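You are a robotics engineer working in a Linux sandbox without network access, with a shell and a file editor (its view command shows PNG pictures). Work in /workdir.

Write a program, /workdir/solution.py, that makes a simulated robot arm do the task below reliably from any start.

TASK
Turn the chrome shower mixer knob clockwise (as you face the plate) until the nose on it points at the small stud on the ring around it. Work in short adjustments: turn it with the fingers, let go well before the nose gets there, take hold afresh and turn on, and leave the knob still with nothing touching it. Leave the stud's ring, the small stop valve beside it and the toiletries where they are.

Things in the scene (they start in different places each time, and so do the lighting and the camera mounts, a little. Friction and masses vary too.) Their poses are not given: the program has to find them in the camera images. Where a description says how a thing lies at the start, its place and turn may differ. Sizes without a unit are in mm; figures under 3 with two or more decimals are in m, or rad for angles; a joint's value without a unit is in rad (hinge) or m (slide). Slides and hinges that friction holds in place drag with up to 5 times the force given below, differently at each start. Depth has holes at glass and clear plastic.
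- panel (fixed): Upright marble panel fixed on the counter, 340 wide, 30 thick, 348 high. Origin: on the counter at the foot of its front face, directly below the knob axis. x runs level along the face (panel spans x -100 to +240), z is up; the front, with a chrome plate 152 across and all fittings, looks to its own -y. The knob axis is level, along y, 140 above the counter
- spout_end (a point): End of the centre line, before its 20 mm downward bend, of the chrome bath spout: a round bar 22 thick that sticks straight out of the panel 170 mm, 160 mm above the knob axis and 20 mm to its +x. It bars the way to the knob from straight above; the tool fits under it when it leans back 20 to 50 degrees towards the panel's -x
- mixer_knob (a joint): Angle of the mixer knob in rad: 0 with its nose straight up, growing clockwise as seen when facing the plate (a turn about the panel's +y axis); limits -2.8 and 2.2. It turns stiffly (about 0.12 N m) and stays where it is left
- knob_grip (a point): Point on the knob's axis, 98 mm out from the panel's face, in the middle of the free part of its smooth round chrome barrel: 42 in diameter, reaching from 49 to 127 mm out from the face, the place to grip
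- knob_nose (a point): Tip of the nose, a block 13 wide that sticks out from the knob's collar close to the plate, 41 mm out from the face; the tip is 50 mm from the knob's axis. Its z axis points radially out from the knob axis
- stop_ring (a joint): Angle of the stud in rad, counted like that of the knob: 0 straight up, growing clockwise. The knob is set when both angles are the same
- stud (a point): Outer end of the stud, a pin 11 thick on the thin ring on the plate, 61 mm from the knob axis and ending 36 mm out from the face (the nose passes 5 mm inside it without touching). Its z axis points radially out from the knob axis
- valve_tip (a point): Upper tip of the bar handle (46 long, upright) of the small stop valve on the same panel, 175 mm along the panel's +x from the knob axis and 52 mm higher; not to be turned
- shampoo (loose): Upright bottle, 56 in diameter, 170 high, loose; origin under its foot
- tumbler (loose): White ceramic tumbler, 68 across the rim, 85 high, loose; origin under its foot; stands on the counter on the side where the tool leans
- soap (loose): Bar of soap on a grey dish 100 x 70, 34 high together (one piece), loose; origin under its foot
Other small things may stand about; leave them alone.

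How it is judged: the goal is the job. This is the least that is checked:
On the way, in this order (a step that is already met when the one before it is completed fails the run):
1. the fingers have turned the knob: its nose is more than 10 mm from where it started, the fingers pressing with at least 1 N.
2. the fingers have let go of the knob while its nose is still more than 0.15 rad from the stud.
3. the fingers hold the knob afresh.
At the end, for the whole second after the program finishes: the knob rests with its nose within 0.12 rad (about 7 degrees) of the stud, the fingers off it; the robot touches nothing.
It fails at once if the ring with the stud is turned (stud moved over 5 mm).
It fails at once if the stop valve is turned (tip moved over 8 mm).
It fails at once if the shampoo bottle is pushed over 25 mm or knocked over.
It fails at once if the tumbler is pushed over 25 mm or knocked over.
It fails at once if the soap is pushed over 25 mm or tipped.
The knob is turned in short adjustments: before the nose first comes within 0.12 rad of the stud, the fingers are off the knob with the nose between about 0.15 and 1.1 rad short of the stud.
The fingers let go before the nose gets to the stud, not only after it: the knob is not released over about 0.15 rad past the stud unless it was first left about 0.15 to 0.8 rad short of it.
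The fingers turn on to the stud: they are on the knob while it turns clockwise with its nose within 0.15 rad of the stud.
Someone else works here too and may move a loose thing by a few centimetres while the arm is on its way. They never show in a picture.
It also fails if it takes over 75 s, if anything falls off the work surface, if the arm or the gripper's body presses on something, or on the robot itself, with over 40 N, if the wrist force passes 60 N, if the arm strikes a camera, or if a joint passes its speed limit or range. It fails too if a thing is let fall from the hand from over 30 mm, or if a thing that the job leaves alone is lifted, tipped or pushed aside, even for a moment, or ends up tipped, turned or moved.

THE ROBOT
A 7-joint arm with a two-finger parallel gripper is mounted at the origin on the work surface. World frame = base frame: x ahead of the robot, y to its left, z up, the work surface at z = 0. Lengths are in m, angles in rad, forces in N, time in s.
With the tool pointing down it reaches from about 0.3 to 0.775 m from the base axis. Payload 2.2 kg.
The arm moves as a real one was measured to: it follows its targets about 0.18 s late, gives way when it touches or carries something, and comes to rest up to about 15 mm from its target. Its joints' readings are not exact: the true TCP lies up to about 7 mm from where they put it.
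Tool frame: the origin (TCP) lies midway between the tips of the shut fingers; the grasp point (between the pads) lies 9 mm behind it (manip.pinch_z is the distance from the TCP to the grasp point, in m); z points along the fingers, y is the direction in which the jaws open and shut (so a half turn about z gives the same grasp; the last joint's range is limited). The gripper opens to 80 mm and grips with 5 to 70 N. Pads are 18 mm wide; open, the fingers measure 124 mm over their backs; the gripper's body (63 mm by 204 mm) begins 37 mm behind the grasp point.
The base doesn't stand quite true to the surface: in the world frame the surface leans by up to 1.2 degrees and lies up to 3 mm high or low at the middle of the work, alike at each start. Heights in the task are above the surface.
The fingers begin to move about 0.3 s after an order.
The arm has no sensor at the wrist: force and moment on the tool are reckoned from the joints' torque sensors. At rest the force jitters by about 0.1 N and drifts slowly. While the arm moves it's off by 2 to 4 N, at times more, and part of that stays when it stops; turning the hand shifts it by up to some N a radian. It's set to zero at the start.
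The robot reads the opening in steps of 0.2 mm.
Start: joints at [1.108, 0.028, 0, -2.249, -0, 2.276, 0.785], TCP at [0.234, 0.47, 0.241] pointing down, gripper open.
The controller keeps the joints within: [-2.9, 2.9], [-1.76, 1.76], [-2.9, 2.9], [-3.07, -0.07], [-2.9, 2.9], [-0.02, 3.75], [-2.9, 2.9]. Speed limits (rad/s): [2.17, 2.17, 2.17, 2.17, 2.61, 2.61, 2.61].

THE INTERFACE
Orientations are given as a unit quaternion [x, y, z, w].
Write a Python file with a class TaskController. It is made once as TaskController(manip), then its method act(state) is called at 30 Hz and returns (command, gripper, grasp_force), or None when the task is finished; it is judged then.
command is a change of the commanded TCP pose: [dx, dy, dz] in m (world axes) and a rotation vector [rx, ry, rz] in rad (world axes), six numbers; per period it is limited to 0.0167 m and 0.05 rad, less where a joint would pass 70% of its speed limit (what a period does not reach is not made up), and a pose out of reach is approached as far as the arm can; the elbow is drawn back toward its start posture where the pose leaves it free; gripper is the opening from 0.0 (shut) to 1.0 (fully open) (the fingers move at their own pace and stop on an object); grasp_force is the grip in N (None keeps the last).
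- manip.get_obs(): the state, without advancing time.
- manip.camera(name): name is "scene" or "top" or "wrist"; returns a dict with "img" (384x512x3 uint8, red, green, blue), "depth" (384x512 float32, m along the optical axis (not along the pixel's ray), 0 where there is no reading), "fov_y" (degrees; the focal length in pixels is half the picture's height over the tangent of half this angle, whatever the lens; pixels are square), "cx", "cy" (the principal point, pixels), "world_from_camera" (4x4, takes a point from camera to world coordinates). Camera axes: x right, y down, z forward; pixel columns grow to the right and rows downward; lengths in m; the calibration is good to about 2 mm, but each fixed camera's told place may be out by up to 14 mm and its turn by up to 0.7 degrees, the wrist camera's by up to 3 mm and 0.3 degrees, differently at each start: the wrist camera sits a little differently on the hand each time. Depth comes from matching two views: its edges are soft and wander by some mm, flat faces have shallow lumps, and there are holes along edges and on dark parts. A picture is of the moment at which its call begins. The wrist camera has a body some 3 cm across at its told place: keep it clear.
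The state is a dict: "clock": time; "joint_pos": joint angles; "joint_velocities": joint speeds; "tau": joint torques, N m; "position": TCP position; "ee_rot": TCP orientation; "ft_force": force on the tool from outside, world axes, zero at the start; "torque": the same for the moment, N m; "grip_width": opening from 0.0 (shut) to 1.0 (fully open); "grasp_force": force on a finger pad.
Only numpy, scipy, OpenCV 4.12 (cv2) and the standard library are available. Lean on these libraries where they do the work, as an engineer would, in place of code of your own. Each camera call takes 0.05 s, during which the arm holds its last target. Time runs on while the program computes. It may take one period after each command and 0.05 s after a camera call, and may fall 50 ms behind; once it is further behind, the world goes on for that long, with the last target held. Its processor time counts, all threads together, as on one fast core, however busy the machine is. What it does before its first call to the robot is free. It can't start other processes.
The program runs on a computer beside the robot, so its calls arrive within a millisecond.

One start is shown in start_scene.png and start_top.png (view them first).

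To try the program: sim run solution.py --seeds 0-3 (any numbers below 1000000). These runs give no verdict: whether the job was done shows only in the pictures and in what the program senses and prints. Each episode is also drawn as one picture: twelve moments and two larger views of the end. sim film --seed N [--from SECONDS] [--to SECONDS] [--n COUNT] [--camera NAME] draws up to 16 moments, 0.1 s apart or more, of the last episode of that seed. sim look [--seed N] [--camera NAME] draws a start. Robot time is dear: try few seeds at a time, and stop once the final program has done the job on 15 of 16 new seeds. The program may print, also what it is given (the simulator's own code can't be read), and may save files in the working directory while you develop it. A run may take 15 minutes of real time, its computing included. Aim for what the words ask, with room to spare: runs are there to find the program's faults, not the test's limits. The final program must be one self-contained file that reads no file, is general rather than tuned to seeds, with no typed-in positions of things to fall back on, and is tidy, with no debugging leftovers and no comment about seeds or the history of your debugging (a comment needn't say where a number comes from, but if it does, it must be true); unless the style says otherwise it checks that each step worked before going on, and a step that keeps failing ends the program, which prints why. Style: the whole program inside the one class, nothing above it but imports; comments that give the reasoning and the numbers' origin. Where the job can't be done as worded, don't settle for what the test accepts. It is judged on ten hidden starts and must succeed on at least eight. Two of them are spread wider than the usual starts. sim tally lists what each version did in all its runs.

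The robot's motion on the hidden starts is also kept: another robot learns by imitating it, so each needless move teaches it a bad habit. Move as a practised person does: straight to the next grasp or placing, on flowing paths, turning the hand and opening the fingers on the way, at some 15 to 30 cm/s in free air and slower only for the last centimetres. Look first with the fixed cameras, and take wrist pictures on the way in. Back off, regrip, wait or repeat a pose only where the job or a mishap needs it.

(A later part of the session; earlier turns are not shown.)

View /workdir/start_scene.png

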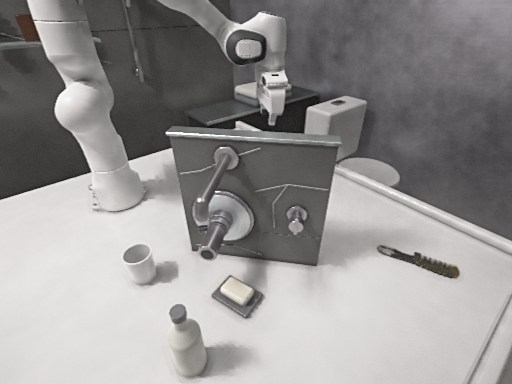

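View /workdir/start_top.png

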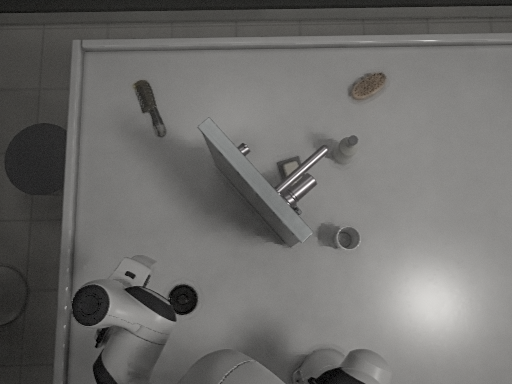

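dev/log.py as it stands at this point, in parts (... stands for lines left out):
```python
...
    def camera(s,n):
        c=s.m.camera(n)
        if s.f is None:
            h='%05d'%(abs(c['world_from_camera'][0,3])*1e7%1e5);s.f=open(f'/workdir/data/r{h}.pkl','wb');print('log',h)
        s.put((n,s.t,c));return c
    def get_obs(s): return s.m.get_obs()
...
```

```bash
cd /workdir; cat > solution.py <<'E'
import cv2
import numpy as np
from scipy import ndimage
from scipy.interpolate import BSpline
from scipy.optimize import least_squares
from scipy.spatial.distance import cdist
from scipy.spatial.transform import Rotation


class TaskController:
    """Sets the shower mixer with a few short strokes of the fingers.

    The top camera finds the panel. The hand swings over the panel's near corner and in under
    the spout, while wrist pictures fix the knob's axis, the nose, the stud and the room that the
    toiletries leave. It then grips the barrel, rolls clockwise about the knob's axis, lets go
    and rolls back, as often as the angle needs. A last picture on the way out checks the result.

    The knob frame has the panel's axes (x along the face, y into it, z up) and its origin where
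    the knob's axis meets the face. A pose is the grasp point in that frame and three angles: yaw,
    lean (the hand's back towards -x) and tilt (the hand's back away from the panel). With all
    three zero the hand points down, its jaws across the barrel, its camera on the outer side.
    """

    DT = 1 / 30
    UPRIGHT = Rotation.from_matrix([[0, -1, 0], [-1, 0, 0], [0, 0, -1]])

    # Sizes from the task's description, in m. "Out" is the distance from the panel's face.
    PANEL_HEIGHT, PANEL_WIDTH, PANEL_THICK, PANEL_MIDDLE = 0.348, 0.340, 0.030, 0.070
    AXIS_HEIGHT, SPOUT_HEIGHT, SHAMPOO_HEIGHT, TUMBLER_HEIGHT = 0.140, 0.300, 0.170, 0.085
    BARREL_RADIUS, NOSE_OUT, NOSE_WIDTH, JAW_SPAN = 0.021, 0.041, 0.013, 0.080
    NOSE_THICK = 0.011  # measured in wrist depth pictures

    # A cable loop on the hand, measured in depth pictures, just touches the spout when the pads
    # are centred on the axis. Gripping 8 mm deeper leaves it 4 to 5 mm, and the palm as much to
    # the barrel. Holding 10 mm beyond the barrel's middle keeps the arm's wrist off the panel.
    GRIP_OUT, GRIP_DEPTH, LEAST_DEPTH = 0.108, 0.008, 0.0055
    GRIP_FORCE = 60.0  # N: holds the knob's worst drag, 0.6 N m, down to a friction of 0.25

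    # Stances, best first: tilt, and the lean at which a stroke starts and by which it must end.
    # Untilted, the arm's wrist would hit the panel; with less tilt it needs more lean to stay off.
    # But tilt and lean lower the camera towards the shampoo, and lean lowers the hand towards the
    # tumbler. In the last stance both pass above those things wherever they stand.
    STANCES = np.radians([[17, 50, 26], [15, 48, 27], [17, 42, 26], [15, 42, 27], [13, 42, 29]])
    LOOK_TILT = np.radians(24)  # shows the wrist camera the whole plate

    TOLERANCE = 0.06  # rad between nose and stud: half of what the task allows
    TRIES = 3

    def __init__(self, manip):
        self.manip = manip
        self.pinch = np.array([0, 0, manip.pinch_z])
        self.state = None
        self.elapsed = self.DT
        self.pose = None                # where the hand is wanted
        self.target = None              # commanded TCP, as (point, rotation) in the world
        self.due = None                 # wanted pose after each stage of the arm's lag
        self.trim = np.zeros(6)         # correction for the arm's sag and stiction
        self.holding = False
        self.seen = self.frame = None   # knob frame: last measured, and in use (glides to seen)
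        self.choice = 0                 # index of the chosen stance
        self.stance = self.STANCES[0]   # stance in use (glides to the chosen one)
        self.gaps = []                  # measured angles from the nose on to the stud
        self.job = self.run()

    def act(self, state):
        if self.state is not None:
            self.elapsed = state["clock"] - self.state["clock"]
        self.state = state
        try:
            return next(self.job, None)
        except RuntimeError as reason:
            print("Stopped:", reason)
            return None

    # ------------------------------------------------------------------ the job

    def run(self):
        self.target = self.state["position"], Rotation.from_quat(self.state["ee_rot"])
        self.due = [self.real()] * 2
        for _ in range(self.TRIES):
            self.seen = self.frame = self.find_panel()
            if self.frame is not None:
                break
        else:
            raise RuntimeError("the top camera does not show the panel")

        over_panel = self.way_over_panel()
        yield from self.follow(lambda: over_panel + self.way_in(), looks=(0.26, 0.19, 0.14, 0.06))
        for attempt in range(self.TRIES):
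            if attempt:
                yield from self.follow(lambda: self.way_out(self.stance[1])[::-1], looks=(0.06,))
            yield from self.turn_by(np.median(self.gaps), least_strokes=1 if attempt else 2)
            last_lean = self.pose[4]
            yield from self.follow(lambda: self.way_out(last_lean))
            self.gaps = []
            yield from self.look_again()
            if abs(self.gaps[-1]) < self.TOLERANCE:
                print(f"Knob set: the nose is {self.gaps[-1]:+.3f} rad from the stud.")
                return
        raise RuntimeError(f"the nose is still {self.gaps[-1]:+.2f} rad from the stud")

    def turn_by(self, gap, least_strokes):
        """Turns the knob clockwise by gap (back if negative) in equal strokes; ends let go."""
        _, start, end = self.STANCES[self.choice]
        strokes = max(least_strokes, int(np.ceil(abs(gap) / (start - end))))
        for left in range(strokes, 0, -1):
            stroke = gap / left
            yield from self.roll(start + min(stroke, 0))
            yield from self.take_hold()
            # The knob turns as far as the hand really does, so the hand's measured lean counts.
            before = self.real_pose()[4]
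            goal = before - stroke
            yield from self.roll(goal)
            slack = 0.015 if left == 1 else 0.08
            if not (yield from self.until(lambda: abs(self.real_pose()[4] - goal) < slack, 2.0)):
                raise RuntimeError("the knob does not turn")
            yield from self.let_go()
            gap -= before - self.real_pose()[4]

    def take_hold(self):
        """Grips the barrel, deep enough for the stroke to pass under the spout."""
        for _ in range(self.TRIES):
            yield from self.until(lambda: abs(self.real_depth() - self.GRIP_DEPTH) < 0.002, 1.5)
            self.holding = True
            firm = yield from self.until(lambda: self.state["grasp_force"] > self.GRIP_FORCE / 2, 2.0)
            if (firm and abs(self.jaw_gap() - 2 * self.BARREL_RADIUS) < 0.004
                    and self.real_depth() > self.LEAST_DEPTH):
                return
            yield from self.let_go()
        raise RuntimeError("the fingers get no proper hold of the barrel")

    def let_go(self):
        self.holding = False
        if not (yield from self.until(lambda: self.state["grasp_force"] < 1
                                      and self.jaw_gap() > 2 * self.BARREL_RADIUS + 0.003, 2.0)):
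            raise RuntimeError("the fingers do not open")

    def look_again(self):
        """Stands and looks until a picture shows both nose and stud."""
        for _ in range(self.TRIES):
            yield from self.until(lambda: False, 0.15)
            if self.look() and self.gaps:
                return
        raise RuntimeError("the wrist camera does not show the knob's nose and the stud")

    # ------------------------------------------------------------------ paths

    def hand(self, yaw, lean, tilt):
        return Rotation.from_euler("ZYX", [yaw, -lean, tilt]) * self.UPRIGHT

    def at_knob(self, lean, back=0.0, aside=0.0, tilt=None):
        """The gripping pose, drawn back along the fingers and aside, away from the spout."""
        tilt = self.stance[0] if tilt is None else tilt
        grip = [self.GRIP_DEPTH * np.sin(lean), -self.GRIP_OUT, -self.GRIP_DEPTH * np.cos(lean)]
        return np.r_[grip + self.hand(0, lean, tilt).apply([0, aside, -back]), 0, lean, tilt]

    def way_over_panel(self):
        """Control points from behind the panel, over its corner at (-0.10, 0, 0.21), to its front.

        The way round the panel's end would bring the hand too near the robot's base. The hand
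        rises before it comes within 0.2 m of the face, and turns to the jaws' line as it goes.
        """
        start = self.real_pose()
        x, y, _, yaw, _, _ = start
        over = np.r_[-0.11, 0.09, 0.30, 0.25 * yaw, np.radians([12, 10])]
        rise = np.r_[x + 0.3 * (over[0] - x), y - 0.3 * max(0, y - 0.2), 0.22, 0.75 * yaw, 0, 0]
        front = np.r_[-0.16, -0.18, 0.27, 0, np.radians(33), self.LOOK_TILT]
        return [start, rise, over, front]

    def way_in(self):
        """Control points along the fingers to the grip, a little aside until past the spout."""
        lean = self.stance[1]
        return [self.at_knob(lean, 0.17, 0.03, self.LOOK_TILT), self.at_knob(lean, 0.06, 0.014),
                self.at_knob(lean)]

    def way_out(self, from_lean):
        """Control points that roll the hand out from under the spout, then back to see the plate."""
        lean = self.stance[1]
        return [self.at_knob(from_lean), self.at_knob((from_lean + lean) / 2, 0, 0.008),
                self.at_knob(lean, 0.005, 0.006), self.at_knob(lean, 0.06, 0.016),
                self.at_knob(lean, 0.12, 0.02, self.LOOK_TILT)]

    # ------------------------------------------------------------------ motion

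    def follow(self, control_points, looks=()):
        """Runs along a B-spline, taking a wrist picture at each of the distances to go in looks.

        The control points are asked for anew at each step, so a change of stance bends the path.
        """
        points = np.array(control_points())
        knots = np.r_[0, 0, 0, np.linspace(0, 1, len(points) - 2), 1, 1, 1]
        weights = BSpline(knots, np.eye(len(points)), 3)
        shares = np.linspace(0, 1, 200)
        # Turning counts as the travel of a point 0.2 m up the hand, about where the wrist is.
        steps = np.diff(weights(shares) @ points, axis=0) * np.repeat([1, 0.2], 3)
        along = np.r_[0, np.cumsum(np.linalg.norm(steps, axis=1))]
        looks, left, speed = list(looks), along[-1], 0.0
        while left > 0:
            near_knob = np.linalg.norm(self.pose[[0, 2]]) if self.pose is not None else np.inf
            speed = min(speed + 0.6 * self.DT, 0.29, 0.04 + 2.0 * left, 0.10 + 2.0 * near_knob)
            left = max(left - speed * self.DT, 0)
            self.pose = weights(np.interp(along[-1] - left, along, shares)) @ control_points()
            yield self.step(correct=speed < 0.2)
            if looks and left < looks[0]:
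                looks.pop(0)
                self.look()
                # The fixed camera alone is too coarse to go in under the spout by.
                if left < 0.15 and not self.gaps:
                    speed = 0.0
                    yield from self.look_again()

    def roll(self, lean):
        """Rolls the hand about the knob's axis to a lean, easing in and out, at about 0.4 rad/s."""
        start = self.pose[4]
        if abs(lean - start) < 0.02:
            return
        count = round((0.2 + abs(lean - start) / 0.5) / self.DT)
        for share in np.arange(1, count + 1) / count:
            # An open hand strays some mm as its joints reverse, so it bows away from the spout.
            aside = 0 if self.holding else 0.008 * np.sin(np.pi * share)
            self.pose = self.at_knob(start + (lean - start) * share ** 2 * (3 - 2 * share), 0, aside)
            yield self.step()

    def until(self, condition, seconds):
        """Keeps the pose until the condition holds or the time is up; tells whether it holds."""
        for _ in range(round(seconds / self.DT)):
            if condition():
                break
            yield self.step()
        return condition()

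    def step(self, correct=True):
        """The command that takes the hand to self.pose."""
        if np.linalg.norm(self.state["ft_force"]) > 45:
            raise RuntimeError("the hand is pressing on something")
        self.frame = self.blend(self.frame, self.seen, 0.2)
        self.stance = self.stance + 0.15 * (self.STANCES[self.choice] - self.stance)
        origin, turn = self.frame
        point, hand = origin + turn.apply(self.pose[:3]), turn * self.hand(*self.pose[3:])

        # The arm follows like two lags of 0.12 s. What it is off beyond that is integrated away,
        # at low speed only. While the fingers are on the barrel, only the turn is free to correct.
        share = self.elapsed / (0.12 + self.elapsed)
        self.due[0] = self.blend(self.due[0], (point, hand), share)
        self.due[1] = self.blend(self.due[1], self.due[0], share)
        if correct:
            error = self.difference(self.due[1], self.real())
            if self.jaw_gap() < 2 * self.BARREL_RADIUS + 0.003:
                axis = turn.apply([0, 1, 0])
                error = np.r_[0, 0, 0, axis * (axis @ error[3:])]
            limit = np.repeat([0.04, 0.15], 3)
            self.trim = np.clip(self.trim + 3.0 * self.DT * error, -limit, limit)

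        hand = Rotation.from_rotvec(self.trim[3:]) * hand
        previous, self.target = self.target, (point + self.trim[:3] + hand.apply(self.pinch), hand)
        return self.difference(self.target, previous), float(not self.holding), self.GRIP_FORCE

    @staticmethod
    def blend(a, b, share):
        return a[0] + share * (b[0] - a[0]), (b[1] * a[1].inv()) ** share * a[1]

    @staticmethod
    def difference(a, b):
        return np.r_[a[0] - b[0], (a[1] * b[1].inv()).as_rotvec()]

    def real(self):
        """Measured grasp point and hand rotation in the world."""
        hand = Rotation.from_quat(self.state["ee_rot"])
        return self.state["position"] - hand.apply(self.pinch), hand

    def real_pose(self):
        (origin, turn), (point, hand) = self.seen, self.real()
        angles = (turn.inv() * hand * self.UPRIGHT.inv()).as_euler("ZYX") * [1, -1, 1]
        return np.r_[turn.inv().apply(point - origin), angles]

    def real_depth(self):
        """How far the grasp point has gone past the knob's axis."""
        x, _, z, _, lean, _ = self.real_pose()
        return x * np.sin(lean) - z * np.cos(lean)

    def jaw_gap(self):
        return self.state["grip_width"] * self.JAW_SPAN

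    # ------------------------------------------------------------------ seeing

    @staticmethod
    def cloud(shot):
        """World points of the pixels that have a depth, and those pixels' indices."""
        pixels = rows, columns = np.nonzero(shot["depth"] > 0)
        focal = shot["depth"].shape[0] / 2 / np.tan(np.radians(shot["fov_y"]) / 2)
        rays = np.c_[columns - shot["cx"], rows - shot["cy"], np.full(len(rows), focal)] / focal
        camera = shot["world_from_camera"]
        return (rays * shot["depth"][pixels][:, None]) @ camera[:3, :3].T + camera[:3, 3], pixels

    @staticmethod
    def within(frame, points):
        return (points - frame[0]) @ frame[1].as_matrix()

    def find_panel(self):
        """The knob frame, to about 25 mm, from the panel's top edge in the top camera; or None."""
        shot = self.manip.camera("top")
        points, pixels = self.cloud(shot)
        mask = np.zeros(shot["depth"].shape, bool)
        mask[pixels] = abs(points[:, 2] - self.PANEL_HEIGHT) < 0.025
        labels = ndimage.label(mask)[0][pixels]
        for label in np.flatnonzero(np.bincount(labels)[1:] > 300) + 1:
            top = points[labels == label, :2]
            centre, size, _ = cv2.minAreaRect(top.astype(np.float32))
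            if abs(max(size) - self.PANEL_WIDTH) > 0.04 or min(size) > 0.07:
                continue
            x = np.linalg.eigh(np.cov(top.T))[1][:, 1]
            y = np.array([-x[1], x[0]])
            # The spout tells front from back: it is on the -y side, 50 mm to -x of the middle.
            along, across = np.array([x, y]) @ (points[abs(points[:, 2] - self.SPOUT_HEIGHT) < 0.03, :2] - centre).T
            votes = [np.sum((abs(sign * along + 0.05) < 0.03) & (abs(sign * across + 0.11) < 0.06)) for sign in (1, -1)]
            if votes[1] > votes[0]:
                x, y = -x, -y
            origin = centre - self.PANEL_MIDDLE * x - self.PANEL_THICK / 2 * y
            return np.r_[origin, self.AXIS_HEIGHT], Rotation.from_euler("z", np.arctan2(x[1], x[0]))
        return None

    def look(self):
        """Takes a wrist picture and updates frame, gap and stance; tells whether it showed the knob."""
        state, shot = self.manip.get_obs(), self.manip.camera("wrist")
        points = self.cloud(shot)[0]
        tool = state["position"], Rotation.from_quat(state["ee_rot"])
        points = self.past_fingers(points, tool)
        points = points[np.linalg.norm(points - self.seen[0], axis=1) < 0.27]
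        frame = self.fit_knob(points[::3])
        if frame is None:
            return False
        self.seen = frame
        points = self.within(frame, points)
        gap = self.nose_to_stud(points)
        if gap is not None:
            self.gaps.append(gap)
        self.choose_stance(points, (shot["world_from_camera"][:3, 3] - tool[0]) @ tool[1].as_matrix())
        return True

    def past_fingers(self, points, tool):
        """The points beyond the open fingers, corrected for the camera's seat on the hand.

        The camera may sit 3 mm off, too much for the grip's depth. The pads' rear faces, as far
        behind the grasp point as the tips are ahead of it, show the error along the fingers.
        """
        x, y, z = self.within(tool, points).T
        rear = z + 2 * self.manip.pinch_z
        pads = [rear[(abs(x) < 0.004) & (abs(side * y - 0.046) < 0.003) & (abs(rear) < 0.005)] for side in (1, -1)]
        error = np.mean([np.median(pad) for pad in pads]) if min(map(len, pads)) > 30 else 0.0
        return points[(z > 0.006) | (abs(y) < 0.03)] - tool[1].apply([0, 0, error])

    def fit_knob(self, points):
        """The knob frame from a plane through the face and a circle through the barrel; or None."""
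        origin, turn = self.seen
        for reach in (0.04, 0.012, 0.004):
            x, y, z = self.within((origin, turn), points).T
            # Bare marble: outside the plate, short of the panel's end, the counter and the spout.
            face = (abs(y) < reach) & (np.hypot(x, z) > 0.08 + reach) & (x > -0.07) & (abs(z) < 0.11)
            if face.sum() < 200:
                return None
            slope_x, slope_z, shift = np.linalg.lstsq(np.c_[x, z, np.ones_like(x)][face], y[face], rcond=None)[0]
            origin, turn = origin + turn.apply([0, shift, 0]), turn * Rotation.from_rotvec([-slope_z, 0, slope_x])

            x, y, z = self.within((origin, turn), points).T
            barrel = np.c_[x, z][(-y > 0.06) & (-y < 0.118) & (np.hypot(x, z) < self.BARREL_RADIUS + reach)]
            if len(barrel) < 100:
                return None
            # The points cover the near side only: starting behind them avoids the mirrored fit.
            lean = self.pose[4]
            guess = np.median(barrel, axis=0) + 0.8 * self.BARREL_RADIUS * np.array([np.sin(lean), -np.cos(lean)])
            fit = least_squares(lambda centre: np.hypot(*(barrel - centre).T) - self.BARREL_RADIUS,
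                                guess, loss="soft_l1", f_scale=0.001, x_scale=0.01, max_nfev=12)
            origin = origin + turn.apply([fit.x[0], 0, fit.x[1]])
        return (origin, turn) if np.median(abs(fit.fun)) < 0.0015 else None

    def nose_to_stud(self, points):
        """The clockwise angle from nose to stud, from points in the knob frame; or None."""
        x, y, z = points.T
        out, radius, angle = -y, np.hypot(x, z), np.arctan2(x, z)
        stud = angle[(abs(radius - 0.061) < 0.007) & (out > 0.027) & (out < 0.042)]
        nose = (radius > 0.032) & (radius < 0.047) & (abs(out - self.NOSE_OUT - 0.002) < 0.006)
        if len(stud) < 40 or nose.sum() < 60:
            return None
        # Each must be one compact cluster, no wider than the part: 0.18 rad and 0.33 rad.
        on_stud = abs(stud - np.median(stud)) < 0.15
        out, radius, angle = out[nose], radius[nose], angle[nose]
        if on_stud.mean() < 0.7 or np.mean(abs(angle - np.median(angle)) < 0.3) < 0.7:
            return None

        # The points crowd on the flank that faces the camera, so their mean would be biased.
        # The nose's rectangular section is fitted to them instead.
        def off_section(nose_angle):
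            excess = np.c_[abs(radius * np.sin(angle - nose_angle)) - self.NOSE_WIDTH / 2,
                           abs(out - self.NOSE_OUT) - self.NOSE_THICK / 2]
            return np.linalg.norm(np.maximum(excess, 0), axis=1) + np.minimum(excess.max(axis=1), 0)

        fit = least_squares(off_section, np.median(angle), loss="cauchy", f_scale=0.001, x_scale=0.05, max_nfev=15)
        return stud[on_stud].mean() - fit.x[0]

    def choose_stance(self, points, camera):
        """Moves down the list of stances until one clears the toiletries where they now stand."""
        x, y, z = points.T
        height = z + self.AXIS_HEIGHT
        cap = points[(-y > 0.16) & (abs(height - self.SHAMPOO_HEIGHT + 0.005) < 0.012)]
        cap[:, 2] = self.SHAMPOO_HEIGHT - self.AXIS_HEIGHT
        # Beyond 42 degrees of lean, the hand's lower end dips to the rim's height in this patch.
        rim = (abs(height - self.TUMBLER_HEIGHT + 0.003) < 0.012) & (x > -0.118) & (x < -0.05) & (-y > 0.08) & (-y < 0.17)
        while self.choice < len(self.STANCES) - 1:
            tilt, start, end = self.STANCES[self.choice]
            poses = [self.at_knob(lean, tilt=tilt) for lean in np.linspace(start, end, 5)]
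            track = [pose[:3] + self.hand(*pose[3:]).apply(camera + self.pinch) for pose in poses]
            # The camera's body reaches 15 mm; a few stray points count for nothing.
            hits_cap = np.sum(cdist(cap, track).min(axis=1) < 0.015 + 0.008) > 15
            hits_rim = rim.sum() > 15 and start > self.STANCES[-1, 1]
            if not (hits_cap or hits_rim):
                break
            self.choice += 1
E
cat > dev/log.py <<'E'
import importlib.util, pickle, time, numpy as np
spec=importlib.util.spec_from_file_location('sol','/workdir/solution.py');sol=importlib.util.module_from_spec(spec);spec.loader.exec_module(sol)
class Spy:
    def __init__(s,m): s.m=m;s.pinch_z=m.pinch_z;s.f=None;s.obs=None
    def put(s,x): pickle.dump(x,s.f);s.f.flush()
    def camera(s,n):
        c=s.m.camera(n)
        if s.f is None:
            h='%05d'%(abs(c['world_from_camera'][0,3])*1e7%1e5);s.f=open(f'/workdir/data/r{h}.pkl','wb');print('log',h)
        s.put((n,s.t,c,s.obs));return c
    def get_obs(s): s.obs=s.m.get_obs();return s.obs
class TaskController(sol.TaskController):
    def __init__(s,m):
        super().__init__(Spy(m))
    def look(s):
        n=len(s.gaps);r=super().look();print('look %.2f'%s.state['clock'],r,np.round(s.gaps[n:],3),s.choice,(s.seen[0]*1e3).round(1));return r
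    def act(s,st):
        s.manip.t=st['clock'];r=super().act(st)
        if getattr(s,'pose',None) is not None:
            s.manip.put(dict(st=st,pose=s.pose.copy(),o=s.seen[0],R=s.seen[1].as_matrix(),trim=s.trim.copy(),hold=s.holding,op=0,cmd=None if r is None else r[0]))
        return r
E
cat > dev/an.py <<'E'
import sys
from geo import *
import geo
np.set_printoptions(suppress=True,linewidth=250)
def show(h,every=3,t0=0,t1=99):
    D=rd(h);lg=D['log'];best={}
    ref=[l for l in lg if l['hold']];ref=ref[0] if ref else lg[-1];o,Rp=ref['o'],ref['R'];prev=False;grips=[]
    for i,l in enumerate(lg):
        st=l['st'];Rm=R.from_quat(st['ee_rot']).as_matrix();g=(st['position']-.0088*Rm[:,2]-o)@Rp;M=Rp.T@Rm
        e=R.from_matrix(M@np.array([[0,-1,0],[-1,0,0],[0,0,-1]])).as_euler('ZYX')*[1,-1,1];a=e[1]
        dl=np.array([g[0]*np.sin(a)-g[2]*np.cos(a),g[0]*np.cos(a)+g[2]*np.sin(a),-g[1]])*1e3
        c={k:v for k,v in toolclear(g,M).items() if k[1]!='sham' and k!=('cam','tumb')}
        c.update({k:v for k,v in clear(st['joint_pos'],o[:2],np.arctan2(Rp[1,0],Rp[0,0])).items() if k[0][:2] in('l4','l5') or k[0]=='l6'})
        if st['grip_width']>.95 and abs(dl[0])<25: c['finger','barrel']=.019-abs(dl[1])/1e3
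        c['cam','z']=(g+M@CAM[0])[2]+.14-.185
        for k,v in c.items():
            if k not in best or v<best[k][0]: best[k]=(v,st['clock'])
        on=st['grasp_force']>5
        if on!=prev: grips.append('%s%.1fs d%.1f l%.1f a%.1f'%('[' if on else '..',st['clock'],dl[0],dl[1],np.degrees(a)))
        prev=on
        if every and i%every==0 and t0<st['clock']<t1: print('%.2f'%st['clock'],'H' if l['hold'] else ' ','w%.1f F%4.1f'%(st['grip_width']*80,st['grasp_force']),'dep/lat/out',dl.round(1),'want %.1f'%np.degrees(l['pose'][4]),'ang',np.degrees(e).round(1),'f',(st['ft_force']@Rm).round(0),'sp %.1f ba %.1f'%(c['hand','spout']*1e3,c['hand','barrel']*1e3),'trim',(l['trim'][:3]@Rp*1e3).round(),np.degrees(l['trim'][3:]@Rp).round(1))
    print(h,'o',o.round(3),'yaw %.0f'%np.degrees(np.arctan2(Rp[1,0],Rp[0,0])),'maxdt %.3f'%np.diff([l['st']['clock'] for l in lg]).max(),'maxF %.0f'%max(np.linalg.norm(l['st']['ft_force']) for l in lg),'maxtrim',(abs(np.array([l['trim'] for l in lg])).max(0)).round(3));print('  ',*grips)
    print('  ',[f'{k[0]}-{k[1]} {best[k][0]*1e3:.1f}@{best[k][1]:.1f}' for k in sorted(best,key=best.get)[:7]])
if __name__=='__main__':
    for h in sys.argv[1].split(','): show(h,*([int(sys.argv[2])]+[float(x) for x in sys.argv[3:]]))
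E
sim run dev/log.py --seeds 0; cd dev; python3 an.py 57182 3 3.3
```

```text
seed 0: ran (17.7 s)
  peaks (forces smoothed over 0.04 s; joint_speed as a share of its limit): {'wrist_N': 8.74, 'joint_speed': 0.6}
  printed:
    log 57182
    look 2.98 True [1.22] 0 [447.  224.  136.7]
    look 3.27 True [1.2] 0 [444.9 225.4 136.6]
    look 3.48 True [1.21] 0 [443.2 226.5 136.2]
    look 3.90 True [1.194] 0 [441.6 227.9 137.5]
    look 16.35 True [-0.023] 0 [441.5 227.6 137. ]
    Knob set: the nose is -0.023 rad from the stud.
seed 0 drawn, picture: /workdir/pics/film_24_0.png
1 run
3.35   w80.0 F 0.0 dep/lat/out [-190.9    2.2  175.9] want 47.2 ang [-3.1 43.4 25.8] f [11.  3. -6.] sp 114.4 ba 212.3 trim [-1. -1.  2.] [ 0.   0.  -0.5]
3.45   w80.0 F 0.0 dep/lat/out [-172.    -3.7  171.3] want 48.5 ang [-3.2 44.8 25.5] f [ 9.  2. -7.] sp 101.0 ba 193.4 trim [-1. -1.  2.] [ 0.   0.  -0.5]
3.60   w80.0 F 0.0 dep/lat/out [-142.9   -5.7  161. ] want 49.3 ang [-4.  47.4 25.3] f [11.  4. -6.] sp 80.7 ba 162.8 trim [-1. -1.  2.] [ 0.   0.  -0.5]
3.70   w80.0 F 0.0 dep/lat/out [-124.2  -10.9  152.9] want 49.7 ang [-3.9 48.1 24.5] f [11.  3. -6.] sp 68.4 ba 142.7 trim [-1. -1.  2.] [ 0.   0.  -0.5]
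3.80   w80.0 F 0.0 dep/lat/out [-104.7  -13.5  143.8] want 49.9 ang [-4.1 48.8 23.4] f [10.  3. -7.] sp 56.6 ba 121.6 trim [ 0. -2.  2.] [-0.5  0.1 -0.3]
3.90   w80.0 F 0.0 dep/lat/out [-84.5 -14.  134.9] want 49.9 ang [-3.5 49.1 21.9] f [10.  3. -6.] sp 42.6 ba 99.7 trim [ 2. -4.  2.] [-1.1  0.1  0.1]
4.05   w80.0 F 0.0 dep/lat/out [-56.3 -12.4 124.1] want 50.0 ang [-1.5 49.  19.7] f [ 9.  3. -4.] sp 26.8 ba 69.6 trim [ 2. -7.  2.] [-1.4 -0.   0.3]
4.15   w80.0 F 0.0 dep/lat/out [-42.4 -11.  120.2] want 50.0 ang [-0.4 48.7 18.6] f [ 9.  1. -4.] sp 24.1 ba 55.2 trim [  1. -10.   2.] [-1.6 -0.3  0.3]
4.25   w80.0 F 0.0 dep/lat/out [-31.2  -8.5 118.5] want 50.0 ang [ 0.3 48.9 17.8] f [12.  1. -6.] sp 21.4 ba 44.1 trim [  1. -11.   3.] [-1.7 -0.6  0.1]
4.35   w80.0 F 0.0 dep/lat/out [-22.3  -6.  117.9] want 50.0 ang [ 0.7 49.1 17.2] f [10.  6. -5.] sp 18.7 ba 35.5 trim [  1. -12.   3.] [-1.7 -0.8 -0.1]
4.45   w80.0 F 0.0 dep/lat/out [-15.   -4.2 117.6] want 50.0 ang [ 0.7 49.4 16.9] f [11.  3. -5.] sp 17.1 ba 28.5 trim [  1. -12.   2.] [-1.6 -1.  -0.2]
4.55   w80.0 F 0.0 dep/lat/out [ -8.8  -2.9 116.9] want 50.0 ang [ 0.6 49.7 16.8] f [10.  2. -6.] sp 16.6 ba 22.4 trim [  1. -11.   2.] [-1.6 -1.1 -0.4]
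4.65   w80.0 F 0.0 dep/lat/out [ -3.4  -2.  115.5] want 50.0 ang [ 0.4 49.9 16.8] f [10.  4. -6.] sp 16.8 ba 16.9 trim [  1. -10.   1.] [-1.5 -1.2 -0.4]
4.75   w80.0 F 0.0 dep/lat/out [  1.   -1.6 113.8] want 50.0 ang [ 0.3 50.  16.8] f [11.  3. -6.] sp 17.5 ba 12.2 trim [ 2. -9.  1.] [-1.5 -1.2 -0.5]
4.85   w80.0 F 0.0 dep/lat/out [  3.6  -1.7 112.3] want 50.0 ang [ 0.3 49.9 16.8] f [11.  3. -6.] sp 18.5 ba 9.2 trim [ 2. -8.  1.] [-1.4 -1.2 -0.5]
4.95   w80.0 F 0.0 dep/lat/out [  4.9  -1.8 111.4] want 50.0 ang [ 0.2 49.9 16.9] f [10.  3. -5.] sp 19.0 ba 7.7 trim [ 3. -7.  1.] [-1.4 -1.2 -0.6]
5.05   w80.0 F 0.0 dep/lat/out [  5.9  -2.  111. ] want 50.0 ang [ 0.1 49.9 16.9] f [10.  3. -6.] sp 19.3 ba 6.7 trim [ 3. -6.  1.] [-1.4 -1.3 -0.6]
5.15 H w80.0 F 0.0 dep/lat/out [  6.8  -2.1 110.6] want 50.0 ang [ 0.1 49.9 16.9] f [10.  3. -7.] sp 19.6 ba 5.7 trim [ 4. -5.  1.] [-1.3 -1.3 -0.6]
5.25 H w80.0 F 0.0 dep/lat/out [  7.7  -2.1 110.1] want 50.0 ang [ 0.  49.9 17. ] f [10.  3. -8.] sp 19.9 ba 4.8 trim [ 4. -4.  2.] [-1.3 -1.3 -0.6]
5.35 H w80.0 F 0.0 dep/lat/out [  8.6  -1.9 109.5] want 50.0 ang [ 0.  49.9 17. ] f [10.  3. -6.] sp 20.1 ba 3.9 trim [ 5. -4.  2.] [-1.3 -1.4 -0.6]
5.45 H w76.6 F 0.0 dep/lat/out [  9.4  -1.7 109. ] want 50.0 ang [ 0.  49.9 17. ] f [11.  3. -7.] sp 20.1 ba 3.1 trim [ 5. -4.  3.] [-1.3 -1.4 -0.6]
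5.55 H w67.7 F 0.0 dep/lat/out [ 10.1  -1.5 108.7] want 50.0 ang [-0.  49.9 17. ] f [11.  3. -6.] sp 20.2 ba 2.4 trim [ 5. -3.  4.] [-1.3 -1.4 -0.6]
5.65 H w57.7 F 0.0 dep/lat/out [ 10.6  -1.5 108.5] want 50.0 ang [-0.  49.9 17. ] f [10.  3. -6.] sp 20.2 ba 1.9 trim [ 4. -3.  4.] [-1.3 -1.5 -0.6]
5.75 H w47.8 F 0.8 dep/lat/out [ 11.   -1.5 108.5] want 50.0 ang [-0.1 49.9 17. ] f [11.  2. -7.] sp 20.2 ba 1.5 trim [ 4. -3.  5.] [-1.3 -1.5 -0.6]
5.85 H w40.0 F59.9 dep/lat/out [ 11.2   1.8 108.8] want 49.9 ang [-0.1 50.2 16.9] f [11. -1. -7.] sp 17.9 ba 1.3 trim [ 4. -3.  5.] [-1.3 -1.5 -0.6]
5.95 H w40.0 F59.9 dep/lat/out [ 11.2   1.8 108.8] want 48.9 ang [-0.1 50.2 16.9] f [10.  2. -5.] sp 17.9 ba 1.3 trim [ 4. -3.  5.] [-1.3 -1.4 -0.6]
6.05 H w40.0 F60.0 dep/lat/out [ 11.2   1.8 108.8] want 46.8 ang [-0.2 50.1 16.8] f [10.  2. -4.] sp 17.9 ba 1.3 trim [ 4. -3.  5.] [-1.3 -1.2 -0.6]
6.15 H w40.0 F60.0 dep/lat/out [ 11.2   1.8 108.9] want 44.1 ang [ 0.2 49.7 16.2] f [11.  2. -3.] sp 17.8 ba 1.5 trim [ 4. -3.  5.] [-1.3 -0.8 -0.6]
6.25 H w40.0 F60.0 dep/lat/out [ 11.1   1.9 109.1] want 40.8 ang [ 0.3 48.3 16.1] f [11.  2. -3.] sp 16.2 ba 1.6 trim [ 4. -3.  5.] [-1.3 -0.3 -0.6]
6.35 H w40.0 F60.0 dep/lat/out [ 11.    2.1 109.3] want 37.4 ang [ 0.4 45.6 16.2] f [12.  1. -2.] sp 12.7 ba 1.6 trim [ 4. -3.  5.] [-1.3  0.2 -0.6]
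6.45 H w40.0 F60.0 dep/lat/out [ 10.8   2.4 109.6] want 34.1 ang [ 0.4 42.  16.3] f [11.  2. -2.] sp 9.4 ba 1.8 trim [ 4. -3.  5.] [-1.3  0.4 -0.6]
6.55 H w40.0 F60.1 dep/lat/out [ 10.6   2.7 109.8] want 31.2 ang [ 0.4 38.2 16.4] f [10.  3. -2.] sp 7.4 ba 1.9 trim [ 4. -3.  5.] [-1.3  0.5 -0.6]
6.65 H w40.0 F60.0 dep/lat/out [ 10.4   3.  110. ] want 28.8 ang [ 0.4 34.6 16.5] f [11.  2. -1.] sp 6.2 ba 2.1 trim [ 4. -3.  5.] [-1.3  0.2 -0.6]
6.75 H w40.0 F60.1 dep/lat/out [ 10.2   3.2 110.2] want 27.4 ang [ 0.3 31.6 16.5] f [11.  2.  2.] sp 5.0 ba 2.4 trim [ 4. -3.  5.] [-1.3 -0.1 -0.6]
6.85   w40.0 F60.1 dep/lat/out [ 10.    3.4 110.2] want 27.2 ang [ 0.3 29.5 16.4] f [12.  3.  4.] sp 5.9 ba 2.6 trim [ 4. -3.  5.] [-1.3 -0.5 -0.6]
6.95   w40.0 F60.0 dep/lat/out [ 10.    3.4 110.2] want 27.2 ang [ 0.2 28.3 16.1] f [10.  3. -4.] sp 7.2 ba 2.7 trim [ 4. -3.  5.] [-1.3 -0.8 -0.6]
7.05   w40.0 F59.9 dep/lat/out [ 10.    3.5 110.3] want 27.2 ang [ 0.2 28.1 16.1] f [ 8.  7. -5.] sp 7.5 ba 2.7 trim [ 4. -3.  5.] [-1.3 -0.9 -0.6]
7.15   w40.0 F59.9 dep/lat/out [ 10.    3.5 110.3] want 27.2 ang [ 0.1 28.1 16.2] f [ 8.  6. -5.] sp 7.4 ba 2.7 trim [ 4. -3.  5.] [-1.3 -0.9 -0.6]
7.25   w46.3 F 0.0 dep/lat/out [ 10.1   3.5 110.6] want 27.2 ang [ 0.1 28.1 16.1] f [11.  4. -2.] sp 7.3 ba 2.6 trim [ 4. -3.  5.] [-1.3 -0.8 -0.5]
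7.35   w55.8 F 0.0 dep/lat/out [ 10.2   3.6 110.8] want 28.3 ang [ 0.3 28.1 15.9] f [11.  4. -3.] sp 7.5 ba 2.5 trim [ 2. -2.  5.] [-1.  -0.6 -0.5]
7.45   w65.5 F 0.0 dep/lat/out [ 10.4   3.6 110.7] want 30.3 ang [ 0.2 28.2 16. ] f [12.  4. -2.] sp 7.4 ba 2.3 trim [ 1. -1.  5.] [-0.7 -0.4 -0.4]
7.55   w75.4 F 0.0 dep/lat/out [ 10.5   3.2 111.1] want 33.1 ang [-0.1 28.4 16.3] f [11.  2. -2.] sp 6.6 ba 2.3 trim [-1. -0.  5.] [-0.5 -0.5 -0.3]
7.65   w79.5 F 0.0 dep/lat/out [ 10.9   2.  111.1] want 36.3 ang [-0.6 29.8 16.7] f [12.  2. -3.] sp 5.7 ba 2.0 trim [-3.  1.  5.] [-0.4 -0.8 -0.1]
7.75   w80.0 F 0.0 dep/lat/out [ 11.5  -1.3 111.1] want 39.7 ang [-1.  32.1 16.9] f [12.  2. -3.] sp 6.0 ba 1.5 trim [-5.  2.  5.] [-0.3 -1.1  0.2]
7.85   w80.0 F 0.0 dep/lat/out [ 11.7  -5.6 110.5] want 43.0 ang [-1.1 35.1 17.2] f [12.  1. -4.] sp 9.5 ba 1.2 trim [-6.  2.  5.] [-0.4 -1.3  0.5]
7.95   w80.0 F 0.0 dep/lat/out [ 11.1  -9.1 109.4] want 46.0 ang [-1.1 38.4 17.6] f [10.  3. -5.] sp 13.3 ba 1.3 trim [-7.  3.  6.] [-0.5 -1.5  0.7]
8.05   w80.0 F 0.0 dep/lat/out [ 10.  -10.5 108.8] want 48.3 ang [-0.9 41.7 17.8] f [11.  1. -3.] sp 17.5 ba 2.4 trim [-6.  3.  8.] [-0.6 -1.5  0.9]
8.15   w80.0 F 0.0 dep/lat/out [  8.8  -9.6 108.8] want 49.7 ang [-0.5 44.7 17.8] f [11.  3. -5.] sp 20.2 ba 3.5 trim [-6.  3.  9.] [-0.8 -1.4  0.9]
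8.25 H w80.0 F 0.0 dep/lat/out [  7.8  -7.  109.2] want 50.0 ang [-0.  47.1 17.5] f [10.  4. -7.] sp 20.7 ba 4.5 trim [-5.  4. 10.] [-1.  -1.3  0.8]
8.35 H w80.0 F 0.0 dep/lat/out [  7.1  -3.5 109.5] want 50.0 ang [ 0.5 48.5 17.1] f [11.  3. -7.] sp 19.5 ba 5.2 trim [-4.  4. 10.] [-1.  -1.1  0.7]
8.45 H w80.0 F 0.0 dep/lat/out [  6.6  -0.5 108.9] want 50.0 ang [ 0.9 49.  16.7] f [10.  2. -5.] sp 18.2 ba 5.5 trim [-4.  5. 10.] [-1.  -1.   0.5]
8.55 H w80.0 F 0.0 dep/lat/out [  6.4   2.1 107.5] want 50.0 ang [ 1.  49.3 16.7] f [10.  2. -4.] sp 17.3 ba 5.0 trim [-4.  5.  9.] [-0.9 -1.   0.3]
8.65 H w74.0 F 0.0 dep/lat/out [  6.6   3.3 106.3] want 50.0 ang [ 0.9 49.4 16.8] f [10.  3. -6.] sp 16.9 ba 4.7 trim [-5.  4.  8.] [-0.9 -1.   0. ]
8.75 H w64.3 F 0.0 dep/lat/out [  6.8   3.4 105.9] want 50.0 ang [ 0.6 49.5 16.9] f [11.  3. -5.] sp 17.1 ba 4.3 trim [-5.  4.  7.] [-0.8 -1.1 -0.2]
8.85 H w54.6 F 0.0 dep/lat/out [  6.6   2.7 106.2] want 50.0 ang [ 0.4 49.6 17. ] f [10.  2. -5.] sp 17.9 ba 4.6 trim [-5.  3.  6.] [-0.8 -1.2 -0.3]
8.95 H w44.6 F 0.0 dep/lat/out [  6.2   1.7 106.8] want 50.0 ang [ 0.2 49.7 17. ] f [10.  3. -6.] sp 18.5 ba 5.3 trim [-6.  3.  5.] [-0.8 -1.2 -0.3]
9.05 H w41.0 F60.0 dep/lat/out [  6.2   1.9 106.9] want 49.7 ang [ 0.  49.9 17. ] f [10.  3. -6.] sp 18.5 ba 5.3 trim [-6.  3.  5.] [-0.8 -1.3 -0.3]
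9.15 H w41.0 F60.0 dep/lat/out [  6.2   1.9 107. ] want 48.4 ang [ 0.  49.9 17. ] f [10.  3. -5.] sp 18.6 ba 5.4 trim [-6.  3.  5.] [-0.8 -1.3 -0.3]
9.25 H w41.0 F60.0 dep/lat/out [  6.2   1.8 107. ] want 46.1 ang [ 0.1 49.8 16.9] f [10.  0. -6.] sp 18.6 ba 5.4 trim [-6.  3.  5.] [-0.8 -1.1 -0.3]
9.35 H w41.0 F60.0 dep/lat/out [  6.1   1.8 107. ] want 43.2 ang [ 0.2 49.5 16.5] f [13. -1. -3.] sp 18.5 ba 5.5 trim [-6.  3.  5.] [-0.8 -0.7 -0.3]
9.45 H w41.0 F60.0 dep/lat/out [  6.    1.8 107.2] want 39.9 ang [ 0.2 48.1 16.5] f [12. -0. -2.] sp 16.6 ba 5.6 trim [-6.  3.  5.] [-0.8 -0.  -0.3]
9.55 H w41.0 F60.0 dep/lat/out [  5.9   2.  107.4] want 36.5 ang [ 0.3 45.3 16.7] f [13. -1. -1.] sp 12.8 ba 5.7 trim [-6.  3.  5.] [-0.8  0.6 -0.3]
9.65 H w41.0 F60.1 dep/lat/out [  5.8   2.3 107.7] want 33.2 ang [ 0.3 41.6 16.9] f [13. -0. -3.] sp 7.9 ba 5.8 trim [-6.  3.  5.] [-0.8  1.1 -0.3]
9.75 H w41.0 F60.1 dep/lat/out [  5.6   2.7 107.9] want 30.3 ang [ 0.4 37.6 17. ] f [14. -0. -1.] sp 4.1 ba 6.0 trim [-6.  3.  5.] [-0.8  1.2 -0.3]
9.85 H w41.0 F60.1 dep/lat/out [  5.3   3.  108. ] want 28.0 ang [ 0.3 33.9 16.8] f [14. -2. -2.] sp 2.6 ba 6.3 trim [-6.  3.  5.] [-0.8  1.  -0.3]
9.95 H w41.0 F60.1 dep/lat/out [  5.1   3.3 108.1] want 26.6 ang [ 0.3 30.8 16.7] f [14. -0. -3.] sp 1.1 ba 6.6 trim [-6.  3.  5.] [-0.8  0.7 -0.3]
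10.05   w41.0 F60.1 dep/lat/out [  5.    3.5 108.2] want 26.3 ang [ 0.2 28.6 16.5] f [14. -1.  2.] sp 2.0 ba 6.8 trim [-6.  3.  5.] [-0.8  0.4 -0.3]
10.15   w41.0 F60.0 dep/lat/out [  4.9   3.5 108.3] want 26.3 ang [ 0.1 27.5 16.3] f [15. -4.  2.] sp 3.3 ba 7.0 trim [-6.  3.  5.] [-0.8  0.  -0.3]
10.25   w41.0 F60.0 dep/lat/out [  4.9   3.5 108.3] want 26.3 ang [ 0.1 27.3 16.3] f [15. -3.  3.] sp 3.6 ba 7.0 trim [-6.  3.  5.] [-0.8 -0.1 -0.3]
10.35   w41.0 F60.0 dep/lat/out [  4.9   3.5 108.3] want 26.3 ang [ 0.1 27.3 16.3] f [15. -3.  3.] sp 3.6 ba 7.0 trim [-6.  3.  5.] [-0.8 -0.  -0.3]
10.45   w47.3 F 0.0 dep/lat/out [  5.    2.9 108. ] want 26.4 ang [ 0.2 27.2 16.3] f [11.  2. -2.] sp 3.8 ba 6.8 trim [-6.  3.  5.] [-0.8  0.1 -0.3]
10.55   w56.7 F 0.0 dep/lat/out [  5.2   1.7 107.6] want 27.4 ang [ 0.2 27.1 16.3] f [10.  3. -3.] sp 4.4 ba 6.5 trim [-6.  3.  4.] [-0.6  0.3 -0.3]
10.65   w66.4 F 0.0 dep/lat/out [  5.5   0.2 107.3] want 29.4 ang [ 0.2 27.  16.4] f [12.  2. -4.] sp 5.0 ba 6.3 trim [-6.  2.  3.] [-0.4  0.3 -0.3]
10.75   w76.4 F 0.0 dep/lat/out [  5.9  -2.  107. ] want 32.1 ang [-0.2 27.1 16.7] f [10.  3. -4.] sp 5.9 ba 5.7 trim [-6.  2.  2.] [-0.3  0.1 -0.2]
10.85   w79.5 F 0.0 dep/lat/out [  6.2  -3.8 106.5] want 35.3 ang [-0.7 28.5 17.2] f [10.  2. -4.] sp 6.5 ba 5.2 trim [-6.  2.  1.] [-0.3 -0.3 -0.1]
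10.95   w80.0 F 0.0 dep/lat/out [  6.3  -5.8 106.7] want 38.7 ang [-1.1 31.1 17.4] f [12.  3. -2.] sp 8.7 ba 5.4 trim [-6.  1.  1.] [-0.4 -0.7  0.2]
11.05   w80.0 F 0.0 dep/lat/out [  5.9  -8.  107.2] want 42.1 ang [-1.3 34.2 17.4] f [11.  3. -4.] sp 11.0 ba 5.7 trim [-5.  1.  0.] [-0.5 -0.9  0.5]
11.15   w80.0 F 0.0 dep/lat/out [  5.4  -9.4 107.3] want 45.2 ang [-1.1 37.6 17.4] f [10.  4. -4.] sp 13.4 ba 6.2 trim [-4.  1.  0.] [-0.6 -1.   0.8]
11.25   w80.0 F 0.0 dep/lat/out [  5.2  -9.5 107.6] want 47.7 ang [-0.8 40.9 17.5] f [10.  4. -5.] sp 16.5 ba 6.4 trim [-3.  1.  0.] [-0.7 -1.   1. ]
11.35   w80.0 F 0.0 dep/lat/out [  5.5  -8.4 108.3] want 49.4 ang [-0.3 44.  17.4] f [ 8.  4. -4.] sp 18.9 ba 6.2 trim [-2.  1.  0.] [-0.8 -0.9  1. ]
11.45   w80.0 F 0.0 dep/lat/out [  5.8  -6.8 108.8] want 50.0 ang [ 0.1 46.5 17.2] f [11.  4. -4.] sp 20.4 ba 6.1 trim [-1.  1.  0.] [-0.9 -0.8  1. ]
11.55   w80.0 F 0.0 dep/lat/out [  6.   -5.1 108.9] want 50.0 ang [ 0.6 48.  16.9] f [10.  3. -4.] sp 20.7 ba 5.9 trim [-0.  1.  0.] [-0.9 -0.6  0.8]
11.65 H w80.0 F 0.0 dep/lat/out [  6.2  -4.  108.4] want 50.0 ang [ 0.9 48.6 16.6] f [10.  2. -6.] sp 20.9 ba 5.5 trim [1. 1. 0.] [-0.9 -0.5  0.6]
11.75 H w80.0 F 0.0 dep/lat/out [  6.7  -3.3 107. ] want 50.0 ang [ 1.1 48.8 16.6] f [11.  3. -5.] sp 21.3 ba 4.7 trim [2. 1. 1.] [-0.8 -0.6  0.4]
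11.85 H w80.0 F 0.0 dep/lat/out [  7.1  -2.7 106. ] want 50.0 ang [ 0.9 48.8 16.7] f [12.  3. -5.] sp 21.4 ba 4.1 trim [2. 1. 1.] [-0.7 -0.8  0.2]
11.95 H w76.6 F 0.0 dep/lat/out [  7.3  -2.3 105.7] want 50.0 ang [ 0.7 48.9 16.8] f [13.  2. -4.] sp 21.4 ba 3.8 trim [3. 0. 1.] [-0.7 -1.1 -0. ]
12.05 H w67.7 F 0.0 dep/lat/out [  7.3  -2.  105.9] want 50.0 ang [ 0.5 49.1 16.9] f [12.  3. -4.] sp 21.3 ba 3.8 trim [ 3. -1.  2.] [-0.7 -1.3 -0.2]
12.15 H w57.7 F 0.0 dep/lat/out [  7.4  -1.8 106.1] want 50.0 ang [ 0.3 49.2 16.9] f [12.  3. -4.] sp 21.2 ba 3.9 trim [ 4. -1.  2.] [-0.6 -1.5 -0.2]
12.25 H w48.0 F 6.6 dep/lat/out [  7.5  -1.5 106.3] want 50.0 ang [ 0.2 49.3 16.9] f [11. -5. -6.] sp 21.1 ba 4.0 trim [ 4. -2.  2.] [-0.6 -1.7 -0.3]
12.35 H w41.0 F60.0 dep/lat/out [  7.9   1.9 106.5] want 49.9 ang [ 0.  49.9 17. ] f [ 4.  1. -8.] sp 18.8 ba 3.6 trim [ 4. -2.  2.] [-0.6 -1.8 -0.3]
12.45 H w41.0 F60.0 dep/lat/out [  7.9   1.9 106.5] want 48.9 ang [ 0.1 50.  17. ] f [ 6.  3. -8.] sp 18.8 ba 3.6 trim [ 4. -2.  2.] [-0.6 -1.8 -0.3]
12.55 H w41.0 F60.0 dep/lat/out [  7.9   1.9 106.5] want 47.0 ang [ 0.1 49.9 17. ] f [ 6.  3. -8.] sp 18.8 ba 3.6 trim [ 4. -2.  2.] [-0.6 -1.7 -0.3]
12.65 H w41.0 F60.0 dep/lat/out [  7.9   1.8 106.5] want 44.3 ang [ 0.1 49.9 16.9] f [ 6. -1. -9.] sp 18.9 ba 3.6 trim [ 4. -2.  2.] [-0.6 -1.3 -0.3]
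12.75 H w41.0 F60.0 dep/lat/out [  7.9   1.8 106.6] want 41.2 ang [ 0.2 49.1 17. ] f [ 6. -1. -7.] sp 17.8 ba 3.6 trim [ 4. -2.  2.] [-0.6 -0.6 -0.3]
12.85 H w41.0 F60.0 dep/lat/out [  7.8   2.  106.8] want 37.7 ang [ 0.3 46.8 17.3] f [ 7. -1. -7.] sp 14.6 ba 3.6 trim [ 4. -2.  2.] [-0.6  0.1 -0.3]
12.95 H w41.0 F60.0 dep/lat/out [  7.6   2.3 107. ] want 34.3 ang [ 0.3 43.2 17.5] f [ 9.  1. -8.] sp 10.4 ba 3.7 trim [ 4. -2.  2.] [-0.6  0.7 -0.3]
13.05 H w41.0 F60.1 dep/lat/out [  7.4   2.7 107.2] want 31.2 ang [ 0.4 39.1 17.5] f [ 9.  1. -7.] sp 5.8 ba 3.9 trim [ 4. -2.  2.] [-0.6  1.  -0.3]
13.15 H w41.0 F60.1 dep/lat/out [  7.2   3.  107.4] want 28.5 ang [ 0.4 35.1 17.4] f [ 9.  2. -6.] sp 4.5 ba 4.2 trim [ 4. -2.  2.] [-0.6  0.9 -0.3]
13.25 H w41.0 F60.1 dep/lat/out [  7.    3.3 107.5] want 26.5 ang [ 0.3 31.6 17.3] f [ 9.  6. -6.] sp 2.8 ba 4.5 trim [ 4. -2.  2.] [-0.6  0.6 -0.3]
13.35 H w41.0 F60.1 dep/lat/out [  6.8   3.5 107.6] want 25.6 ang [ 0.3 28.9 17.2] f [ 9.  4. -5.] sp 3.8 ba 4.8 trim [ 4. -2.  2.] [-0.6  0.2 -0.3]
13.45 H w41.0 F60.0 dep/lat/out [  6.6   3.6 107.6] want 25.5 ang [ 0.2 27.2 17.1] f [ 9.  4. -1.] sp 5.9 ba 5.0 trim [ 4. -2.  2.] [-0.6 -0.2 -0.3]
13.55 H w41.0 F60.0 dep/lat/out [  6.6   3.6 107.7] want 25.5 ang [ 0.1 26.5 17. ] f [ 9.  3. -2.] sp 6.8 ba 5.0 trim [ 4. -2.  2.] [-0.6 -0.4 -0.3]
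13.65 H w41.0 F60.0 dep/lat/out [  6.6   3.6 107.7] want 25.5 ang [ 0.1 26.5 17. ] f [ 9.  3. -2.] sp 6.8 ba 5.1 trim [ 4. -2.  2.] [-0.6 -0.5 -0.3]
13.75 H w41.0 F60.0 dep/lat/out [  6.6   3.6 107.7] want 25.5 ang [ 0.1 26.5 17. ] f [ 9.  3. -2.] sp 6.8 ba 5.0 trim [ 4. -2.  2.] [-0.6 -0.4 -0.3]
13.85 H w41.0 F60.0 dep/lat/out [  6.6   3.6 107.7] want 25.5 ang [ 0.1 26.5 17. ] f [ 9.  3. -2.] sp 6.8 ba 5.0 trim [ 4. -2.  2.] [-0.6 -0.2 -0.3]
13.95 H w41.0 F60.0 dep/lat/out [  6.6   3.6 107.7] want 25.5 ang [ 0.1 26.5 17. ] f [ 9.  3. -2.] sp 6.9 ba 5.0 trim [ 4. -2.  2.] [-0.6  0.  -0.3]
14.05   w41.0 F60.0 dep/lat/out [  6.5   3.7 107.7] want 25.5 ang [ 0.1 26.3 16.9] f [ 9.  3. -2.] sp 7.0 ba 5.1 trim [ 4. -2.  2.] [-0.6  0.3 -0.3]
14.15   w41.0 F60.0 dep/lat/out [  6.5   3.7 107.7] want 25.5 ang [ 0.1 26.1 16.9] f [ 9.  3. -1.] sp 7.3 ba 5.1 trim [ 4. -2.  2.] [-0.6  0.5 -0.3]
14.25   w41.0 F60.0 dep/lat/out [  6.5   3.7 107.7] want 25.5 ang [ 0.1 25.9 16.8] f [ 9.  3. -2.] sp 7.7 ba 5.1 trim [ 4. -2.  2.] [-0.6  0.6 -0.3]
14.35   w41.0 F60.0 dep/lat/out [  6.5   3.7 107.7] want 25.5 ang [ 0.1 25.7 16.8] f [10.  3. -2.] sp 8.0 ba 5.1 trim [ 4. -2.  2.] [-0.6  0.7 -0.3]
14.45   w47.0 F 0.0 dep/lat/out [  6.5   3.6 107.7] want 25.7 ang [ 0.3 25.5 16.7] f [10.  4. -4.] sp 8.4 ba 5.2 trim [ 4. -2.  2.] [-0.6  0.7 -0.3]
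14.55   w56.5 F 0.0 dep/lat/out [  6.5   3.4 107.8] want 27.4 ang [ 0.3 25.3 16.6] f [10.  4. -4.] sp 8.5 ba 5.2 trim [ 3. -2.  1.] [-0.5  0.6 -0.3]
14.65   w66.4 F 0.0 dep/lat/out [  6.4   3.5 108.1] want 30.6 ang [ 0.2 25.4 16.7] f [11.  4. -3.] sp 8.1 ba 5.3 trim [ 2. -2.  0.] [-0.4  0.3 -0.4]
14.75   w76.1 F 0.0 dep/lat/out [  6.6   4.7 108.2] want 33.9 ang [-0.4 26.6 17.1] f [11.  4. -3.] sp 6.6 ba 5.2 trim [ 1. -2. -1.] [-0.4 -0.2 -0.3]
14.85   w79.5 F 0.0 dep/lat/out [  7.7   5.  108.2] want 37.3 ang [-1.1 29.5 17.6] f [11.  3. -3.] sp 3.7 ba 4.1 trim [-1. -2. -2.] [-0.5 -0.5 -0.1]
14.95   w80.0 F 0.0 dep/lat/out [  9.    1.6 109.3] want 40.6 ang [-1.5 32.9 17.8] f [10.  2. -3.] sp 4.5 ba 3.5 trim [-2. -2. -3.] [-0.7 -0.7  0.2]
15.05   w80.0 F 0.0 dep/lat/out [  9.2  -4.3 111. ] want 43.8 ang [-1.5 36.1 17.5] f [11.  3. -6.] sp 7.7 ba 3.5 trim [-4. -1. -3.] [-0.8 -0.8  0.6]
15.15   w80.0 F 0.0 dep/lat/out [  8.   -9.7 112.1] want 46.5 ang [-1.1 39.3 17.4] f [10.  4. -5.] sp 12.4 ba 5.1 trim [-4. -0. -2.] [-0.9 -0.8  0.9]
15.25   w80.0 F 0.0 dep/lat/out [  5.8 -13.8 113.4] want 48.3 ang [-0.5 42.2 17.4] f [11.  2. -4.] sp 18.1 ba 7.6 trim [-4.  1.  0.] [-1.  -0.8  1. ]
15.35   w80.0 F 0.0 dep/lat/out [  1.8 -16.7 115.4] want 49.3 ang [ 0.  44.6 17.3] f [11.  4. -3.] sp 22.2 ba 11.9 trim [-5.  1.  4.] [-1.1 -0.9  1. ]
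15.45   w80.0 F 0.0 dep/lat/out [ -6.4 -17.4 118.9] want 49.7 ang [ 0.6 46.5 17.3] f [ 9.  2. -2.] sp 23.6 ba 20.6 trim [-6.  2.  7.] [-1.1 -0.9  0.8]
15.55   w80.0 F 0.0 dep/lat/out [-19.6 -16.3 125.2] want 49.9 ang [ 0.3 47.9 17.5] f [11.  4. -4.] sp 23.8 ba 35.2 trim [-7.  3. 10.] [-1.1 -0.9  0.7]
15.65   w80.0 F 0.0 dep/lat/out [-37.1 -14.5 132.7] want 50.0 ang [ 1.  49.2 17.2] f [11.  3. -3.] sp 22.9 ba 54.0 trim [-9.  5. 12.] [-1.  -0.8  0.7]
15.75   w80.0 F 0.0 dep/lat/out [-55.7 -12.9 140.1] want 50.0 ang [ 2.3 50.1 16.9] f [10.  3. -5.] sp 25.6 ba 73.9 trim [-9.  7. 12.] [-0.6 -0.5  0.6]
15.85   w80.0 F 0.0 dep/lat/out [-71.9 -12.6 145.1] want 50.0 ang [ 2.6 50.6 17.5] f [ 9.  3. -7.] sp 34.9 ba 90.9 trim [-9.  9. 10.] [-0.1 -0.2  0.4]
15.95   w80.0 F 0.0 dep/lat/out [-83.7 -13.3 147.2] want 50.0 ang [ 2.3 50.6 18.8] f [10.  2. -5.] sp 43.3 ba 102.7 trim [-7. 11.  7.] [0.3 0.  0.2]
16.05   w80.0 F 0.0 dep/lat/out [-90.9 -15.  147.3] want 50.0 ang [ 1.8 50.5 20.2] f [ 9.  2. -6.] sp 49.1 ba 109.4 trim [-6. 12.  5.] [0.7 0.3 0. ]
16.15   w80.0 F 0.0 dep/lat/out [-94.6 -17.  147. ] want 50.0 ang [ 1.2 50.2 21.6] f [10.  3. -5.] sp 52.4 ba 112.6 trim [-4. 12.  3.] [ 0.9  0.4 -0.1]
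16.25   w80.0 F 0.0 dep/lat/out [-96.7 -19.3 147.1] want 50.0 ang [ 0.6 49.9 22.8] f [ 9.  1. -7.] sp 54.7 ba 114.4 trim [-4. 11.  2.] [ 1.   0.4 -0.3]
16.35   w80.0 F 0.0 dep/lat/out [-98.4 -20.9 147.8] want 50.0 ang [ 0.1 49.8 23.5] f [ 7.  2. -7.] sp 56.8 ba 116.2 trim [-3.  9.  2.] [ 1.   0.3 -0.3]
57182 o [0.442 0.228 0.138] yaw 40 maxdt 0.083 maxF 16 maxtrim [0.013 0.009 0.012 0.024 0.035 0.018]
   [5.8s d11.2 l1.8 a50.2 ..7.2s d10.0 l3.5 a28.1 [9.0s d6.1 l1.6 a49.8 ..10.4s d4.8 l3.5 a27.3 [12.2s d7.5 l-1.5 a49.3 ..12.3s d7.7 l0.4 a49.6 [12.3s d8.0 l1.9 a49.9 ..14.4s d6.5 l3.7 a25.6
   ['cam-z -13.5@8.1', 'hand-tumb 0.0@4.8', 'hand-barrel 1.0@7.9', 'hand-spout 1.1@9.9', 'finger-barrel 1.6@15.4', 'l5hub-panel 17.3@14.6', 'l6-panel 20.3@10.6']
```

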